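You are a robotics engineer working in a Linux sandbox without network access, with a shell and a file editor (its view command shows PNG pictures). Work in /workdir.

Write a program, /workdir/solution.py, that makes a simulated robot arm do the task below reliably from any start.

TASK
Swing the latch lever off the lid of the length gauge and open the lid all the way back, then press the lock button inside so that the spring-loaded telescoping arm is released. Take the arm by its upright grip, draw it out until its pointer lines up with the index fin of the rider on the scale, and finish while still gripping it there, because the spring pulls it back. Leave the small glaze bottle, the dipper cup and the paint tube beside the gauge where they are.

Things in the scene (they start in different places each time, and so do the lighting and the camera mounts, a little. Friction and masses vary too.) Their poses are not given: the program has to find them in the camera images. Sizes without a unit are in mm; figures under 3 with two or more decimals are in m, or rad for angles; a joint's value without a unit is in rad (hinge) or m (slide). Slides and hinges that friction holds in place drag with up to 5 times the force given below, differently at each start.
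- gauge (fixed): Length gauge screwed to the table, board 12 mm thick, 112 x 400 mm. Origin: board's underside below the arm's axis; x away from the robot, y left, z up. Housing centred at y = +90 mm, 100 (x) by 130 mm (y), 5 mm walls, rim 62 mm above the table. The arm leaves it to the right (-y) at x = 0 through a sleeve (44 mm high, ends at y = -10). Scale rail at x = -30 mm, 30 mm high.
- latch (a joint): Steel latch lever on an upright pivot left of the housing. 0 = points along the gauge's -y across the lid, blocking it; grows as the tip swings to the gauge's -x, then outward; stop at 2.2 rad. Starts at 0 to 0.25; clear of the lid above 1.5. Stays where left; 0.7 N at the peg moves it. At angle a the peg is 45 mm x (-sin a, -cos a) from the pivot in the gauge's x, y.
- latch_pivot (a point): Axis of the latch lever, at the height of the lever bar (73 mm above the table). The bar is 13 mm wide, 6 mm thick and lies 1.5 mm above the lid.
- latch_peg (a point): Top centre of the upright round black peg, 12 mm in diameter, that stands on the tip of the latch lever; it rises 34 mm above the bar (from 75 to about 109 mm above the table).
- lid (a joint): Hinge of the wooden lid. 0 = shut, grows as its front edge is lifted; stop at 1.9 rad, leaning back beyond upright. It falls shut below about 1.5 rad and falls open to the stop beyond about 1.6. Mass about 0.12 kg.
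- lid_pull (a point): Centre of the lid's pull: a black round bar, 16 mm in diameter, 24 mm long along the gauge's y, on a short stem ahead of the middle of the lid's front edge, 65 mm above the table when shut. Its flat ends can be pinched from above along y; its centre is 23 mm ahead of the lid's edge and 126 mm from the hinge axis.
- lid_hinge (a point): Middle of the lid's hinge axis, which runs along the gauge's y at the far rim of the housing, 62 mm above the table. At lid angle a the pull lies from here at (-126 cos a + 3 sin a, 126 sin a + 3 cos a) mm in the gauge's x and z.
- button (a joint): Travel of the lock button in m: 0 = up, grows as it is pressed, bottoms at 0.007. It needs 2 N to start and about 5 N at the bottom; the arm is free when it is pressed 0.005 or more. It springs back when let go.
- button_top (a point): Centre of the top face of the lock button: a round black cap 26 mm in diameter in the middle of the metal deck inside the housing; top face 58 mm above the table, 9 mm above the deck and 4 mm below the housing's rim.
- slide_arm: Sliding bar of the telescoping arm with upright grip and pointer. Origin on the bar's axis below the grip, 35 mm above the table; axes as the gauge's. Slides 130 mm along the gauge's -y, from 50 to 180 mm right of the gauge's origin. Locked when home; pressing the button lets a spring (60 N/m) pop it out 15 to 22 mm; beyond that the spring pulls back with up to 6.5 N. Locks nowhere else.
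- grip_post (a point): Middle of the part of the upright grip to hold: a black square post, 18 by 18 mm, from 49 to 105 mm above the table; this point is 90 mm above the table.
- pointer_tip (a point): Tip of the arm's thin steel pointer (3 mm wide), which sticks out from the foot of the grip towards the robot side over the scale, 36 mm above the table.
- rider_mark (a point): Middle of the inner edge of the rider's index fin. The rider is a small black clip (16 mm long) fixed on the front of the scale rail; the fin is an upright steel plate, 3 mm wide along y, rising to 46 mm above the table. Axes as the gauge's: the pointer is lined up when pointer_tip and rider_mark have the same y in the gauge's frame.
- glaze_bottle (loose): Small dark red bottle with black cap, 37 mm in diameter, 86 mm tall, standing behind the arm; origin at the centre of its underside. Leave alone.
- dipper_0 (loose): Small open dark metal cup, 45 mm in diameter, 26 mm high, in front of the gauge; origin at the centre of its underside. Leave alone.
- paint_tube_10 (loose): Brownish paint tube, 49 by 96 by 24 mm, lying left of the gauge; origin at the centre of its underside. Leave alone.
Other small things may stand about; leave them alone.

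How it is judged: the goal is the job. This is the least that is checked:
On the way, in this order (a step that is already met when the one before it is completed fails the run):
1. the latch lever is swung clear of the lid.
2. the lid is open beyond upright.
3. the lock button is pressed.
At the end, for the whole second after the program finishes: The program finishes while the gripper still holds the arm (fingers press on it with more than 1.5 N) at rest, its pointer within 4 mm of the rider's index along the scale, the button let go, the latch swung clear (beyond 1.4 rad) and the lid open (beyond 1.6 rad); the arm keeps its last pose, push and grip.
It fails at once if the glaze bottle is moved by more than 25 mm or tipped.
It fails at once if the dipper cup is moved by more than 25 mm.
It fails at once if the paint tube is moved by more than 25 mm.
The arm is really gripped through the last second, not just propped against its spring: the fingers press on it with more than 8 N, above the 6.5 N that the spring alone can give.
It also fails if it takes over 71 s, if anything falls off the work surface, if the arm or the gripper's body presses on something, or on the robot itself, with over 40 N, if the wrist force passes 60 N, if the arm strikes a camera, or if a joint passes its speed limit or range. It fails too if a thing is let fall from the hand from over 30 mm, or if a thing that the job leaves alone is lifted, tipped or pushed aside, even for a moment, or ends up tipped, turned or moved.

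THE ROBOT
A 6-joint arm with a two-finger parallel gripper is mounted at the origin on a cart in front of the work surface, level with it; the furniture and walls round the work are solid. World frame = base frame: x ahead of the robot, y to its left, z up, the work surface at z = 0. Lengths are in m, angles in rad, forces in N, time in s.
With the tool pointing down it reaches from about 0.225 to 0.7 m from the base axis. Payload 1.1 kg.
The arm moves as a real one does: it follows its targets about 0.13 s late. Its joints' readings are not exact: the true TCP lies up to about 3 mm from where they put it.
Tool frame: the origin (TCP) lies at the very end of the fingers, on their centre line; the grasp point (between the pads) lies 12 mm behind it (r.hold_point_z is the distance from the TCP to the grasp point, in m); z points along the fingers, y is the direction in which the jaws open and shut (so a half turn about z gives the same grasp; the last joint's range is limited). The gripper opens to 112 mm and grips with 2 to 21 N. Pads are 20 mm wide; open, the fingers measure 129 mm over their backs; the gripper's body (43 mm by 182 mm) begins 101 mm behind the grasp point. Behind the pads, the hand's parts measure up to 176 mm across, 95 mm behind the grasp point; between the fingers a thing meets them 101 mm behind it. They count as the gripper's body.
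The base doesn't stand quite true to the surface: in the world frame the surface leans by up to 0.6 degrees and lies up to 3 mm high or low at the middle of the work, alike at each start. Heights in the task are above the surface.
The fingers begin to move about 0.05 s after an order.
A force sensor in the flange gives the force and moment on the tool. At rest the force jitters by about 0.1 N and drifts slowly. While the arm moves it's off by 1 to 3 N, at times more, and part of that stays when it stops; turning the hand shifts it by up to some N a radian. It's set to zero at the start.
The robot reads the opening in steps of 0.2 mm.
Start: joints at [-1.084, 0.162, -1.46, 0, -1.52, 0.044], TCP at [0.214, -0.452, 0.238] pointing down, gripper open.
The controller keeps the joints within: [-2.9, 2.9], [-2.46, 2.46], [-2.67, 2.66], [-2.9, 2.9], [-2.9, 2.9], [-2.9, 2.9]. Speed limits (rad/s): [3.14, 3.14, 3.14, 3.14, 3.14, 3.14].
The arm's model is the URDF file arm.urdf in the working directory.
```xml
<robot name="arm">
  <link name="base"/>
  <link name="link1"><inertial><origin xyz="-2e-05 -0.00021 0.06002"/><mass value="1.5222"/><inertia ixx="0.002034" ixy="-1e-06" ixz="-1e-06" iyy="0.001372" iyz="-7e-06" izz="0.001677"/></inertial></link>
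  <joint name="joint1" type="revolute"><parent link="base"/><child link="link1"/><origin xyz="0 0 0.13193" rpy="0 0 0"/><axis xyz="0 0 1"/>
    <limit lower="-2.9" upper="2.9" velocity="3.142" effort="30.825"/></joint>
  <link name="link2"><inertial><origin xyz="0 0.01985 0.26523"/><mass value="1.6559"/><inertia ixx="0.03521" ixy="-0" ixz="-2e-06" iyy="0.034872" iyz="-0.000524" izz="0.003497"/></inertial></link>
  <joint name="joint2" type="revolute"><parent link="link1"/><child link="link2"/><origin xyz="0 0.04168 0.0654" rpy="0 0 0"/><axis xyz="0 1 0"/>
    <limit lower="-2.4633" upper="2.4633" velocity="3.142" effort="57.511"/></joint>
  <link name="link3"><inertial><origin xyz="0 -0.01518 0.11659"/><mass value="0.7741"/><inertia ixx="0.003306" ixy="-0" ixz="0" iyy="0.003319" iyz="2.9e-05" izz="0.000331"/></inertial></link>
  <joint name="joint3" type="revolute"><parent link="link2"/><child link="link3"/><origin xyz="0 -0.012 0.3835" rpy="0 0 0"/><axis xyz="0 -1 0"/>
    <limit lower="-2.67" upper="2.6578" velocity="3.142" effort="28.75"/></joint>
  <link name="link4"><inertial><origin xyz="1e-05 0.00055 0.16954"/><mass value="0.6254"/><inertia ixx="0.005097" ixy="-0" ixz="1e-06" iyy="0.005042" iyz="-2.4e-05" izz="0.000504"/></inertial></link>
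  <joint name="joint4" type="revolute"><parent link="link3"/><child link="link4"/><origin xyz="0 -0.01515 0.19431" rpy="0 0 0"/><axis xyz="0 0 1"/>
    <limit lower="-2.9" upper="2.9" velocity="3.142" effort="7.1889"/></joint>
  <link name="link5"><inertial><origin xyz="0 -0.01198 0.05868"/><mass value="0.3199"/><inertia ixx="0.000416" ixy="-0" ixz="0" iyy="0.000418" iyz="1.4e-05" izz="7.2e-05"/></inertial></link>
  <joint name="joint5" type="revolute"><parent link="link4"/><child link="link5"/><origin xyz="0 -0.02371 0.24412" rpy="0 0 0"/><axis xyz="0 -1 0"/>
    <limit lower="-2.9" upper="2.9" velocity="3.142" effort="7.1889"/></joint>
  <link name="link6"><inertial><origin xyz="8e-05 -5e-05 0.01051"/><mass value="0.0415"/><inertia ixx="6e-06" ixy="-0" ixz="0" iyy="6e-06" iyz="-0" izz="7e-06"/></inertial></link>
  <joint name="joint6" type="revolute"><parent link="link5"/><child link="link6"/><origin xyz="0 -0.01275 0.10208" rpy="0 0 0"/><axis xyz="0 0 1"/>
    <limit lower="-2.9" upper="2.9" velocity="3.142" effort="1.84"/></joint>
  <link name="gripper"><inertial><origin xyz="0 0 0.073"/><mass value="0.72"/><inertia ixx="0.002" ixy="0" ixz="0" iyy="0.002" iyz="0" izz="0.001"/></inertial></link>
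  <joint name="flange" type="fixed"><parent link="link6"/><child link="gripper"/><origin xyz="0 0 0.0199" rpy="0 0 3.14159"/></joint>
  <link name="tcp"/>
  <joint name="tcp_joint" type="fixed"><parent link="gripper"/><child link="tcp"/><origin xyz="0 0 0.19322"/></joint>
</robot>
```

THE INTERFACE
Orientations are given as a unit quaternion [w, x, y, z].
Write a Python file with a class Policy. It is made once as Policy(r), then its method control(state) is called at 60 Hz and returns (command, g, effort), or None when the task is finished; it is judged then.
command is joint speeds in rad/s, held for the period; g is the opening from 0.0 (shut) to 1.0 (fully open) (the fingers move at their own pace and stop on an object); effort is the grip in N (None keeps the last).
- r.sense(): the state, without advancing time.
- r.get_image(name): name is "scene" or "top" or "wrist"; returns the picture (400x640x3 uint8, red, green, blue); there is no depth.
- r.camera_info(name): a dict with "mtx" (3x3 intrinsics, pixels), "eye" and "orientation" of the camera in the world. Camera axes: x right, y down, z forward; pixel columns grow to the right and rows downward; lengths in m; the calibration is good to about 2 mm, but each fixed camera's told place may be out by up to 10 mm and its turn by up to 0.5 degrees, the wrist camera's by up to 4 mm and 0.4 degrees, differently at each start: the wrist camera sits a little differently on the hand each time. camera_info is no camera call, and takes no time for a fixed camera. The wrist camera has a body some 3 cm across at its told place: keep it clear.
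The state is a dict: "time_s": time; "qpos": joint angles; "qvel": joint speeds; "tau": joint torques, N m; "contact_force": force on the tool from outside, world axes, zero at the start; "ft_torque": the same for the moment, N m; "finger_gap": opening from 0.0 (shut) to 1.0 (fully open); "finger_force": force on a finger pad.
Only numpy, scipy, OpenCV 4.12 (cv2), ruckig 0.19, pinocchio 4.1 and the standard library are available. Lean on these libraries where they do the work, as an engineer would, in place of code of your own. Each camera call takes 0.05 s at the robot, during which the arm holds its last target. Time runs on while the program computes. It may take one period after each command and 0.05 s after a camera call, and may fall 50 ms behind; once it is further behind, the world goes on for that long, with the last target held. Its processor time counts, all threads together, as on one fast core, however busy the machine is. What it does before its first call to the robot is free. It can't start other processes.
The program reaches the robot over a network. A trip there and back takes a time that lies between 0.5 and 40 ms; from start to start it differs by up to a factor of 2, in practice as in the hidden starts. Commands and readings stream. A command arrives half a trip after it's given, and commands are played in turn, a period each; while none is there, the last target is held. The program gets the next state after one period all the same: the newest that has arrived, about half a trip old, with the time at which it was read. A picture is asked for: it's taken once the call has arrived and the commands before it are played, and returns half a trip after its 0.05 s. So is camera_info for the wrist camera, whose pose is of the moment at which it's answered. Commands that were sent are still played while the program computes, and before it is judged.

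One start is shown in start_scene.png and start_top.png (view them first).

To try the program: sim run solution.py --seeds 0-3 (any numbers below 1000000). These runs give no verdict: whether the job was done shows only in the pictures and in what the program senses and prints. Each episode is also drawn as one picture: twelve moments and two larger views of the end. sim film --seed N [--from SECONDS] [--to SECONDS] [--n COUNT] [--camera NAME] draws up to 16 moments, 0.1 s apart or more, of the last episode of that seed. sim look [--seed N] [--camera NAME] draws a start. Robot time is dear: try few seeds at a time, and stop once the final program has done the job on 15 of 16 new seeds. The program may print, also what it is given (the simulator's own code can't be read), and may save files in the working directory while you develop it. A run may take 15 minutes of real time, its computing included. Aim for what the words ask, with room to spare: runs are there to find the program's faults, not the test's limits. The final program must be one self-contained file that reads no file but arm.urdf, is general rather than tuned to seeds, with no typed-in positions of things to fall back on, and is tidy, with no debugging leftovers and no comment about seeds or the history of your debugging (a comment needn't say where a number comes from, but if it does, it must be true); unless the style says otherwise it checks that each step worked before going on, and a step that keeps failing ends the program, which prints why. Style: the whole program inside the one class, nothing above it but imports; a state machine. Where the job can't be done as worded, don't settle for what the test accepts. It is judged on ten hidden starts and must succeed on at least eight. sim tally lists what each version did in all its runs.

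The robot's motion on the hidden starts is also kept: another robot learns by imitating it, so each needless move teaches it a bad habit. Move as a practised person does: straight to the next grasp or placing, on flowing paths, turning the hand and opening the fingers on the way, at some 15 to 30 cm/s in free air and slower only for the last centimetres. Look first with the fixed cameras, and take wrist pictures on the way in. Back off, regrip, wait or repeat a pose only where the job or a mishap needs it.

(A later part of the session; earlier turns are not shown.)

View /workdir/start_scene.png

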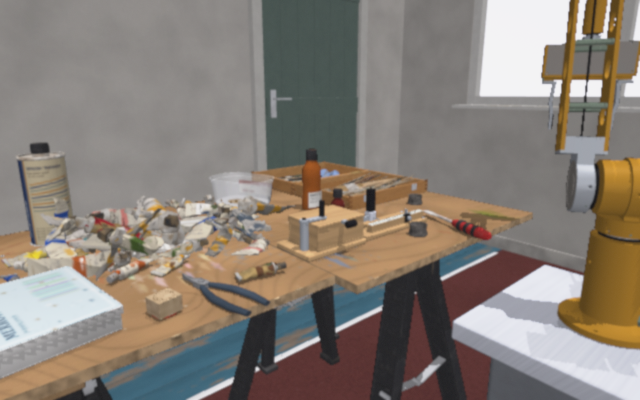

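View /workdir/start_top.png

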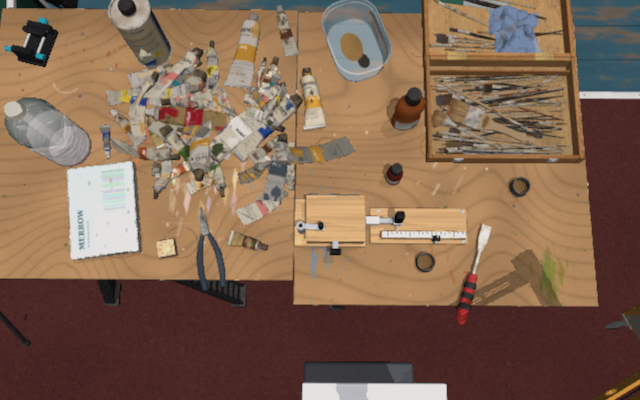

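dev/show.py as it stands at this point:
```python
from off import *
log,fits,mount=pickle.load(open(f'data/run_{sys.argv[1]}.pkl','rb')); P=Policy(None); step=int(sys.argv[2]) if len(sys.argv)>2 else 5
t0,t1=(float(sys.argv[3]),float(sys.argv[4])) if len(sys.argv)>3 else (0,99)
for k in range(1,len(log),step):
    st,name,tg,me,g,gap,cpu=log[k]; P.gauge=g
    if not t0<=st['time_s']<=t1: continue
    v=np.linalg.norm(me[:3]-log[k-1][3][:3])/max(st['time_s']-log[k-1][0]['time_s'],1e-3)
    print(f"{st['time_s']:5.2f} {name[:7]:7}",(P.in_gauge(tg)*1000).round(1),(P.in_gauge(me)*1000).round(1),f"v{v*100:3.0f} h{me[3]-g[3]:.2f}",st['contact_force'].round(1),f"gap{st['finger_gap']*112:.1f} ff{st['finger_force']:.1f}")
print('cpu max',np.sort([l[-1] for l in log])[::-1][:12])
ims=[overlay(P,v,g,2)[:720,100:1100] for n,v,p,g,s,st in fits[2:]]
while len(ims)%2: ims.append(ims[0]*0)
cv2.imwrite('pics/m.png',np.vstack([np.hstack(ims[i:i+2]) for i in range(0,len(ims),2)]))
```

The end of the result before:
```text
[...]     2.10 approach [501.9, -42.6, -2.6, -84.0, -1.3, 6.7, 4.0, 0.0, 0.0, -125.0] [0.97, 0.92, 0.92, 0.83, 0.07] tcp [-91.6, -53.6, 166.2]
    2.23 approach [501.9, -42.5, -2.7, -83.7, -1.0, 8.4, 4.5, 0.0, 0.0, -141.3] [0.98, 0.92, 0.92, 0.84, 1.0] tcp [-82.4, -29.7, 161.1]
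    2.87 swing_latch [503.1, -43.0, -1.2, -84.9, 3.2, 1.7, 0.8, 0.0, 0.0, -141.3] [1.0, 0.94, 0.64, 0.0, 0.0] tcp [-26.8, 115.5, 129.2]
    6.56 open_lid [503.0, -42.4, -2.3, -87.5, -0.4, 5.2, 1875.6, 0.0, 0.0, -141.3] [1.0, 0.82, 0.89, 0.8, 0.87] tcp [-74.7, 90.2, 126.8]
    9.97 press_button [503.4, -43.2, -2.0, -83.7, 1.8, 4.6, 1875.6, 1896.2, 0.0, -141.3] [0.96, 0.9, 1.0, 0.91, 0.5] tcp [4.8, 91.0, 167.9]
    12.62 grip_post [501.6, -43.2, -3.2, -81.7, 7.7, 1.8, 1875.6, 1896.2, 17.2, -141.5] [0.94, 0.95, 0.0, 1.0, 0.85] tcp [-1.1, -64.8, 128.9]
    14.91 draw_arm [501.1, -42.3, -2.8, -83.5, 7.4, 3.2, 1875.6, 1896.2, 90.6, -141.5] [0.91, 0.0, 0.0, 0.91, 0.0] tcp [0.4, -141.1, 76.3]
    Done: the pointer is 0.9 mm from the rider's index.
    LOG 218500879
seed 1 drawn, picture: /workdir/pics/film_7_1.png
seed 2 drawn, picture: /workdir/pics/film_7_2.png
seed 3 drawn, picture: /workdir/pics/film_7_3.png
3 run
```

```bash
cd /workdir; python dev/show.py 218504717 5 3 7 | cut -c1-150; python dev/show.py 218502227 5 9 16| cut -c1-150
```

View /workdir/pics/m.png

```text
 3.07 swing_l [-23.  121.5 126.9] [-28.1 115.9 129.2] v  7 h1.12 [-1.8  2.1 -0.1] gap35.9 ff0.0
 3.15 swing_l [-22.  121.8 124.2] [-25.7 119.7 128.4] v  5 h1.13 [-1.2  1.8  0.4] gap35.9 ff0.0
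 3.23 swing_l [-20.7 121.4 118.5] [-23.7 121.4 126.9] v  4 h1.14 [-1.9  1.2  0.5] gap35.9 ff0.0
 3.32 swing_l [-20.6 121.4 111.9] [-22.  121.8 123.4] v  5 h1.14 [-1.8  1.5  0.6] gap35.9 ff0.0
 3.40 swing_l [-20.5 121.4 105.2] [-20.  122.4 119.2] v  7 h1.14 [-1.7  1.9  0.8] gap35.9 ff0.0
 3.48 swing_l [-20.5 121.5  98.6] [-18.9 122.7 112.7] v  9 h1.14 [-1.8  2.1  0.7] gap35.9 ff0.0
 3.57 swing_l [-20.4 121.5  92.2] [-19.5 122.3 105.5] v  9 h1.14 [-1.7  2.4  0.6] gap35.9 ff0.0
 3.65 swing_l [-20.4 121.5  88.5] [-20.  121.9  98.4] v  8 h1.14 [-1.7  1.6  0.2] gap35.9 ff0.0
 3.73 swing_l [-20.4 121.5  88. ] [-20.4 121.7  92.5] v  6 h1.14 [-1.8  1.7  0.2] gap35.9 ff0.0
 3.82 swing_l [-20.4 121.5  88. ] [-20.6 121.5  89.6] v  2 h1.14 [-1.9  2.1  0.6] gap31.3 ff0.0
 3.90 swing_l [-20.4 121.5  88. ] [-20.4 121.5  88.7] v  0 h1.14 [-1.7  2.   0.7] gap21.4 ff0.0
 3.98 swing_l [-20.4 121.5  88. ] [-20.8 121.7  88.5] v  3 h1.14 [-1.4  2.8  0.6] gap11.9 ff7.4
 4.07 swing_l [-21.4 121.5  88. ] [-20.8 121.7  88.6] v  0 h1.14 [-1.6  3.1  0.2] gap11.9 ff7.0
 4.15 swing_l [-25.9 121.9  88. ] [-20.8 121.6  88.5] v  0 h1.13 [-2.1  3.3  2.7] gap11.9 ff7.0
 4.23 swing_l [-32.3 123.2  88. ] [-20.9 121.5  88.4] v  0 h1.08 [-0.8  2.5  2.9] gap11.9 ff7.0
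 4.32 swing_l [-38.6 125.5  88. ] [-24.4 121.8  88.5] v  6 h0.97 [0.8 2.5 2.2] gap11.9 ff7.0
 4.40 swing_l [-44.4 128.7  88. ] [-29.9 122.7  88.4] v  7 h0.84 [0.5 2.3 1.6] gap11.9 ff7.0
 4.48 swing_l [-49.8 132.7  88. ] [-35.6 124.4  88.4] v  7 h0.70 [0.4 2.5 2.3] gap11.9 ff7.0
 4.57 swing_l [-54.4 137.5  88. ] [-40.8 126.7  88.5] v  6 h0.55 [2.1 2.2 1.4] gap11.9 ff7.0
 4.65 swing_l [-58.3 142.9  88. ] [-45.9 129.7  88.5] v  7 h0.40 [1.3 0.3 2.4] gap11.9 ff7.0
 4.73 swing_l [-61.4 148.8  88. ] [-50.2 133.2  88.5] v  7 h0.25 [ 1.8 -0.6  3.4] gap11.9 ff7.0
 4.82 swing_l [-63.5 155.1  88. ] [-54.6 137.8  88.5] v  8 h0.10 [ 1.3 -0.2  2.7] gap11.9 ff7.0
 4.90 swing_l [-64.7 161.7  88. ] [-58.4 143.1  88.6] v  8 h-0.05 [ 0.6 -1.5  2.5] gap11.9 ff7.0
 4.98 swing_l [-65.  168.3  88. ] [-61.2 148.8  88.6] v  8 h-0.19 [-0.7 -2.5  2.3] gap11.9 ff7.0
 5.07 swing_l [-64.2 174.9  88. ] [-63.3 155.   88.5] v  8 h-0.34 [-0.9 -2.1  3.7] gap11.9 ff7.0
 5.15 swing_l [-63.  179.7  88. ] [-64.4 161.3  88.6] v  8 h-0.49 [-2.3 -2.7  4.5] gap11.9 ff7.0
 5.23 swing_l [-62.6 181.   88. ] [-64.6 167.1  88.6] v  6 h-0.62 [-3.  -2.   5.4] gap11.9 ff7.0
 5.32 swing_l [-62.6 181.   88. ] [-64.3 171.   88.6] v  3 h-0.70 [-3.1 -2.1  5.4] gap11.9 ff7.0
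 5.40 swing_l [-62.6 181.   88. ] [-64.1 172.6  88.6] v  1 h-0.74 [-3.7 -2.1  6.1] gap11.9 ff7.0
 5.48 swing_l [-62.6 181.   88. ] [-63.6 173.5  88.2] v  4 h-0.75 [-0.9 -1.3  1.4] gap13.4 ff0.5
 5.57 swing_l [-62.6 181.   89. ] [-62.9 177.   86.8] v  4 h-0.76 [-0.1  0.1  0.1] gap22.3 ff0.0
 5.65 swing_l [-62.6 181.   94.1] [-62.7 179.5  87.1] v  3 h-0.75 [ 0.1  0.1 -0.4] gap33.0 ff0.0
 5.73 swing_l [-62.6 181.  103.7] [-63.6 181.1  88.8] v  3 h-0.75 [ 0.3  0.2 -0.4] gap41.8 ff0.0
 5.82 open_li [-62.6 180.9 114.7] [-63.9 180.7  94.3] v  9 h-0.75 [ 0.2  0.2 -1.3] gap43.7 ff0.0
 5.90 open_li [-62.7 180.1 123.6] [-63.2 180.9 104.4] v 13 h-0.75 [ 0.1  0.1 -0.5] gap44.0 ff0.0
 5.98 open_li [-63.3 175.9 127.5] [-62.5 181.2 115.2] v 12 h-0.75 [ 0.3  0.4 -0.2] gap44.0 ff0.0
 6.07 open_li [-64.6 166.8 128. ] [-62.8 180.3 123.2] v  8 h-0.73 [-0.3  1.2  0.5] gap44.0 ff0.0
 6.15 open_li [-66.7 152.8 128. ] [-63.  175.1 127.9] v  9 h-0.68 [-0.   1.9 -0.1] gap44.0 ff0.0
 6.23 open_li [-69.2 135.9 128. ] [-63.1 165.7 130.2] v 15 h-0.60 [0.3 1.3 0.1] gap44.0 ff0.0
 6.32 open_li [-71.7 118.9 128. ] [-65.3 151.4 130.6] v 19 h-0.48 [0.1 1.6 0.2] gap44.0 ff0.0
 6.40 open_li [-73.8 104.7 128. ] [-67.5 135.1 130.8] v 20 h-0.35 [-0.4  0.9 -0.3] gap44.0 ff0.0
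 6.48 open_li [-75.2  95.2 127.9] [-70.1 118.6 130.9] v 20 h-0.22 [0.5 2.2 0.5] gap44.0 ff0.0
 6.57 open_li [-75.8  90.7 125.6] [-72.7 103.  130.8] v 17 h-0.12 [ 0.9 -0.1 -0.5] gap44.0 ff0.0
 6.65 open_li [-76.   89.7 118.5] [-73.9  95.3 130. ] v  8 h-0.05 [-0.4  1.6 -0.4] gap44.0 ff0.0
 6.80 open_li [-75.3  91.  108.7] [-73.8  91.3 125. ] v  4 h-0.01 [0.6 1.7 0.5] gap44.0 ff0.0
 6.88 open_li [-75.8  90.2  97.4] [-73.2  91.1 119.3] v 10 h-0.00 [0.4 1.4 1.5] gap44.0 ff0.0
 6.97 open_li [-75.9  90.   86.5] [-74.   90.9 109. ] v 14 h0.00 [0.1 1.2 0.7] gap44.0 ff0.0
cpu max [0.3165 0.0262 0.0198 0.0178 0.0177 0.0161 0.0145 0.0145 0.0133 0.0125 0.0119 0.0118]
 9.00 open_li [ 92.9  90.  170.5] [ 81.5  89.1 175.1] v 11 h-0.00 [1.4 4.1 2.4] gap24.0 ff10.0
 9.08 open_li [ 93.   90.  170.5] [ 88.   89.1 173.3] v  6 h-0.00 [1.7 3.9 2.4] gap24.0 ff10.0
 9.17 open_li [ 93.   90.  170.5] [ 90.9  89.1 172.4] v  2 h-0.00 [1.2 3.6 2.5] gap24.0 ff10.0
 9.25 open_li [ 93.   90.  170.5] [ 92.   89.1 172. ] v  1 h-0.00 [1.7 3.9 2.7] gap24.0 ff10.0
 9.33 press_b [ 92.9  90.  170.5] [ 92.4  89.5 170.9] v  3 h-0.00 [1.3 4.7 0.2] gap27.0 ff0.0
 9.42 press_b [ 91.4  90.  170.6] [ 92.7  90.2 170.1] v  1 h0.00 [1.3 4.4 0.3] gap35.9 ff0.0
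 9.50 press_b [ 85.1  90.  170.9] [ 92.8  90.8 170.1] v  1 h0.00 [1.5 4.2 0.5] gap39.3 ff0.0
 9.58 press_b [ 72.7  90.  171.6] [ 90.8  91.4 169.1] v  8 h0.00 [1.7 4.9 0.5] gap39.8 ff0.0
 9.67 press_b [ 55.3  90.  172.5] [ 82.6  91.2 169.2] v 12 h0.00 [ 3.   4.3 -0.2] gap40.1 ff0.0
 9.75 press_b [ 36.3  90.  173.5] [ 69.5  90.6 170.2] v 18 h0.00 [2.4 4.5 0.6] gap40.1 ff0.0
 9.83 press_b [ 19.2  90.  174.2] [ 52.9  89.8 171.6] v 21 h0.00 [2.5 4.1 0.2] gap40.1 ff0.0
 9.92 press_b [  7.2  90.  171.7] [ 35.1  89.3 173. ] v 22 h-0.00 [ 1.8  4.3 -0.1] gap40.1 ff0.0
10.00 press_b [  1.3  90.  163.3] [ 18.5  89.4 173.1] v 15 h-0.00 [1.9 4.6 0.4] gap33.5 ff0.0
10.15 press_b [ -0.6  90.5 148.1] [  3.7  92.  165.7] v  6 h0.00 [1.9 4.9 1.3] gap14.3 ff0.0
10.23 press_b [ -0.1  90.1 130.8] [  1.7  91.4 157.9] v 13 h0.00 [1.6 4.1 1.9] gap3.9 ff0.0
10.32 press_b [ -0.   90.  112.5] [  0.7  91.3 145.5] v 16 h0.00 [2.  3.7 1.3] gap0.7 ff0.0
10.40 press_b [-0.  90.  94.3] [  0.7  91.5 129.3] v 21 h0.00 [2.  4.5 0.5] gap0.5 ff0.0
10.48 press_b [-0. 90. 78.] [  0.6  91.3 111.5] v 22 h0.00 [2.3 4.  0.8] gap0.5 ff0.0
10.57 press_b [-0.  90.  66.9] [ 0.3 91.3 93.9] v 20 h0.00 [ 1.6  4.4 -0.5] gap0.5 ff0.0
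10.65 press_b [-0.  90.  61.9] [-0.1 91.3 79.2] v 16 h0.00 [ 1.7  4.3 -0.2] gap0.5 ff0.0
10.73 press_b [-0.  90.  60.1] [-0.2 91.2 69.3] v  9 h0.00 [ 1.6  4.2 -0.2] gap0.5 ff0.0
10.82 press_b [-0. 90. 58.] [-0.  91.2 64.3] v  4 h0.00 [1.5 4.7 0.2] gap0.5 ff0.0
10.90 press_b [-0.  90.  55.9] [ 0.3 91.1 61.4] v  3 h0.00 [1.8 4.5 0.8] gap0.5 ff0.0
10.98 press_b [-0.  90.  53.9] [ 0.4 90.8 59. ] v  3 h0.00 [1.7 4.4 0.7] gap0.5 ff0.0
11.07 press_b [-0.  90.  51.8] [ 0.4 90.6 57.1] v  1 h0.00 [0.8 4.9 3.2] gap0.5 ff1.3
11.15 press_b [-0.  90.  49.7] [ 0.4 90.6 55.4] v  3 h0.00 [0.3 4.9 3.2] gap0.5 ff1.6
11.23 press_b [-0.  90.  47.6] [ 0.4 90.6 53.3] v  3 h0.00 [-0.3  4.9  4.6] gap0.5 ff2.0
11.32 press_b [-0.  90.  46.2] [ 0.4 90.6 51. ] v  3 h0.00 [-0.2  5.6  5. ] gap0.5 ff2.2
11.40 press_b [-0.  90.  47.2] [ 0.4 90.6 50.4] v  0 h0.00 [-1.9  5.4 10.5] gap0.5 ff5.2
11.48 press_b [-0.  90.  52.4] [ 0.4 90.6 50.4] v  0 h0.00 [-2.4  5.2 10.3] gap0.5 ff4.8
11.57 press_b [-0.  90.  63.6] [ 0.4 90.6 50.5] v  0 h0.00 [0.4 5.3 5.7] gap0.5 ff2.8
11.65 press_b [-0.  90.1 79.6] [ 0.4 90.6 53.7] v  8 h0.00 [1.5 5.  2.1] gap0.5 ff1.5
11.73 press_b [-0.  90.1 97.1] [-1.5 89.9 63.6] v 14 h-0.00 [ 1.9  3.9 -1.2] gap0.5 ff0.0
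11.82 grip_po [ -0.   89.6 112.7] [-3.8 88.9 77.8] v 19 h-0.00 [ 1.7  4.4 -0.7] gap0.5 ff0.0
11.90 grip_po [ -0.   85.6 123. ] [-2.3 88.5 94.2] v 19 h-0.00 [1.3 4.7 0.7] gap6.8 ff0.0
11.98 grip_po [ -0.   75.6 127.3] [ -0.4  87.9 108.2] v 15 h-0.00 [2.1 4.5 0.1] gap17.2 ff0.0
12.07 grip_po [ -0.   59.3 128. ] [ -0.6  82.1 117.8] v 13 h-0.00 [ 1.9  5.1 -0.1] gap28.2 ff0.0
12.15 grip_po [ -0.   37.7 128. ] [ -0.4  70.9 123.1] v 17 h0.00 [ 1.6  5.6 -0.1] gap38.6 ff0.0
12.23 grip_po [ -0.   13.7 128. ] [ -0.2  53.8 124.9] v 23 h0.00 [1.3 6.  0.3] gap41.3 ff0.0
12.32 grip_po [ -0.  -10.5 128. ] [ -0.4  32.3 126.5] v 27 h-0.00 [ 1.7  4.6 -0.5] gap42.0 ff0.0
12.40 grip_po [ -0. -33. 128.] [ -0.4   8.9 127.7] v 29 h-0.00 [1.9 4.3 0.9] gap42.0 ff0.0
12.48 grip_po [ -0.  -50.6 128. ] [ -0.5 -14.7 128. ] v 28 h-0.00 [0.9 5.  0.4] gap42.0 ff0.0
12.57 grip_po [ -0.  -62.1 128. ] [ -0.7 -37.8 128. ] v 27 h-0.01 [1.9 5.  0.6] gap42.0 ff0.0
12.71 grip_po [ -0.  -67.4 128. ] [ -1.3 -62.6 128. ] v 14 h-0.01 [1.4 3.  0.8] gap42.0 ff0.0
12.79 grip_po [  1.1 -70.  127.8] [  0.1 -69.  129.7] v  4 h-0.01 [1.3 4.5 0.2] gap42.0 ff0.0
12.88 grip_po [  0.4 -68.4 121.3] [  0.4 -70.8 129.3] v  1 h-0.01 [1.7 4.7 0.3] gap42.0 ff0.0
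12.96 grip_po [ -0.1 -67.3 112.6] [  0.7 -70.5 127.6] v  3 h-0.01 [1.8 4.6 1.3] gap42.0 ff0.0
13.04 grip_po [ -0.1 -67.2 104.2] [  1.6 -69.6 121.4] v 10 h-0.00 [1.4 4.4 1.2] gap42.0 ff0.0
13.12 grip_po [ -0.1 -67.2  95.9] [  1.5 -68.1 112.7] v 11 h-0.00 [1.9 4.8 1. ] gap42.0 ff0.0
13.21 grip_po [ -0.  -67.2  87.6] [  0.8 -66.3 103.7] v 11 h0.00 [1.8 4.4 1.4] gap42.0 ff0.0
13.29 grip_po [ -0.  -67.2  80.1] [  0.1 -64.7  95. ] v 10 h0.00 [2.  5.4 0.6] gap42.0 ff0.0
13.38 grip_po [ -0.  -67.2  76.5] [ -0.2 -65.4  86.6] v  9 h0.00 [1.7 4.8 0.4] gap42.0 ff0.0
13.46 grip_po [ -0.  -67.2  76. ] [ -0.4 -65.9  80.3] v  6 h0.00 [1.8 4.3 0.3] gap42.0 ff0.0
13.54 grip_po [ -0.  -67.2  76. ] [ -0.3 -66.2  77.4] v  2 h0.00 [1.6 4.5 0.3] gap35.7 ff0.0
13.62 grip_po [ -0.  -67.2  76. ] [ -0.  -66.4  76.7] v  1 h0.00 [2.  4.5 0.5] gap25.3 ff0.0
13.71 draw_ar [ -0.  -67.2  76. ] [  0.1 -67.3  76.7] v  2 h-0.00 [1.6 3.7 0.4] gap18.0 ff20.0
13.79 draw_ar [ -0.  -68.8  76. ] [  0.1 -68.1  76.6] v  1 h-0.00 [ 2.2  5.  -0. ] gap18.0 ff20.0
13.88 draw_ar [  0.  -74.8  76. ] [  0.1 -68.2  76.6] v  0 h-0.00 [2.  4.5 1.2] gap18.0 ff20.0
13.96 draw_ar [  0.  -84.2  76. ] [  0.1 -68.7  76.6] v  3 h0.00 [1.6 7.1 3.3] gap18.0 ff20.0
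14.04 draw_ar [  0.  -94.2  76. ] [  0.  -75.4  76.6] v  9 h0.00 [1.9 6.  3.6] gap18.0 ff20.0
14.12 draw_ar [   0.  -104.2   76. ] [ -0.  -84.4  76.6] v 11 h0.00 [1.6 6.9 3.5] gap18.0 ff20.0
14.21 draw_ar [   0.  -114.2   76. ] [ -0.1 -94.3  76.6] v 12 h0.00 [1.  7.3 4.4] gap18.0 ff20.0
14.29 draw_ar [   0.  -123.9   76. ] [  -0.2 -104.4   76.5] v 12 h0.00 [0.4 8.4 4.8] gap18.0 ff20.0
14.38 draw_ar [   0.  -130.6   76. ] [  -0.3 -114.4   76.5] v 12 h0.00 [-0.3  8.4  5.2] gap18.0 ff20.0
14.46 draw_ar [   0.  -132.6   76. ] [  -0.3 -123.3   76.5] v  9 h0.00 [-0.4  9.   4.7] gap18.0 ff20.0
14.54 draw_ar [   0.  -132.7   76. ] [  -0.4 -128.9   76.5] v  5 h0.00 [0.1 8.7 5.3] gap18.0 ff20.0
14.62 draw_ar [   0.  -132.7   76. ] [  -0.4 -131.1   76.5] v  2 h0.00 [0.1 8.7 5. ] gap18.0 ff20.0
14.71 draw_ar [   0.  -132.7   76. ] [  -0.4 -131.8   76.5] v  0 h0.00 [0.1 8.7 5.1] gap18.0 ff20.0
14.79 draw_ar [   0.  -132.7   76. ] [  -0.4 -131.9   76.5] v  0 h0.00 [0.1 8.6 5.2] gap18.0 ff20.0
14.94 draw_ar [   1.  -132.    76.3] [   0.6 -131.2   76.8] v  0 h0.00 [-0.2  8.8  5.1] gap18.0 ff20.0
15.03 draw_ar [   1.  -132.8   76.3] [   0.6 -131.1   76.7] v  0 h0.00 [0.  8.5 5.1] gap18.0 ff20.0
15.11 draw_ar [   1.  -134.1   76.3] [   0.6 -131.3   76.8] v  1 h0.00 [-0.1  8.6  5.1] gap18.0 ff20.0
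15.19 draw_ar [   1.  -134.1   76.3] [   0.6 -132.2   76.8] v  1 h0.00 [-0.3  8.6  5. ] gap18.0 ff20.0
15.28 draw_ar [   1.  -134.1   76.3] [   0.6 -132.9   76.7] v  1 h0.00 [-0.4  9.   4.9] gap18.0 ff20.0
15.36 draw_ar [   1.  -134.1   76.3] [   0.6 -133.1   76.8] v  0 h0.00 [-0.1  8.8  5. ] gap18.0 ff20.0
15.44 draw_ar [   1.  -134.1   76.3] [   0.6 -133.2   76.7] v  0 h0.00 [0.  8.7 5.3] gap18.0 ff20.0
15.58 done    [   1.  -134.1   76.3] [   0.6 -133.1   76.8] v  0 h0.00 [-0.3  8.4  5.1] gap18.0 ff20.0
cpu max [0.3236 0.0251 0.0207 0.0202 0.0172 0.0134 0.013  0.0127 0.0124 0.0118 0.0113 0.0112]
```

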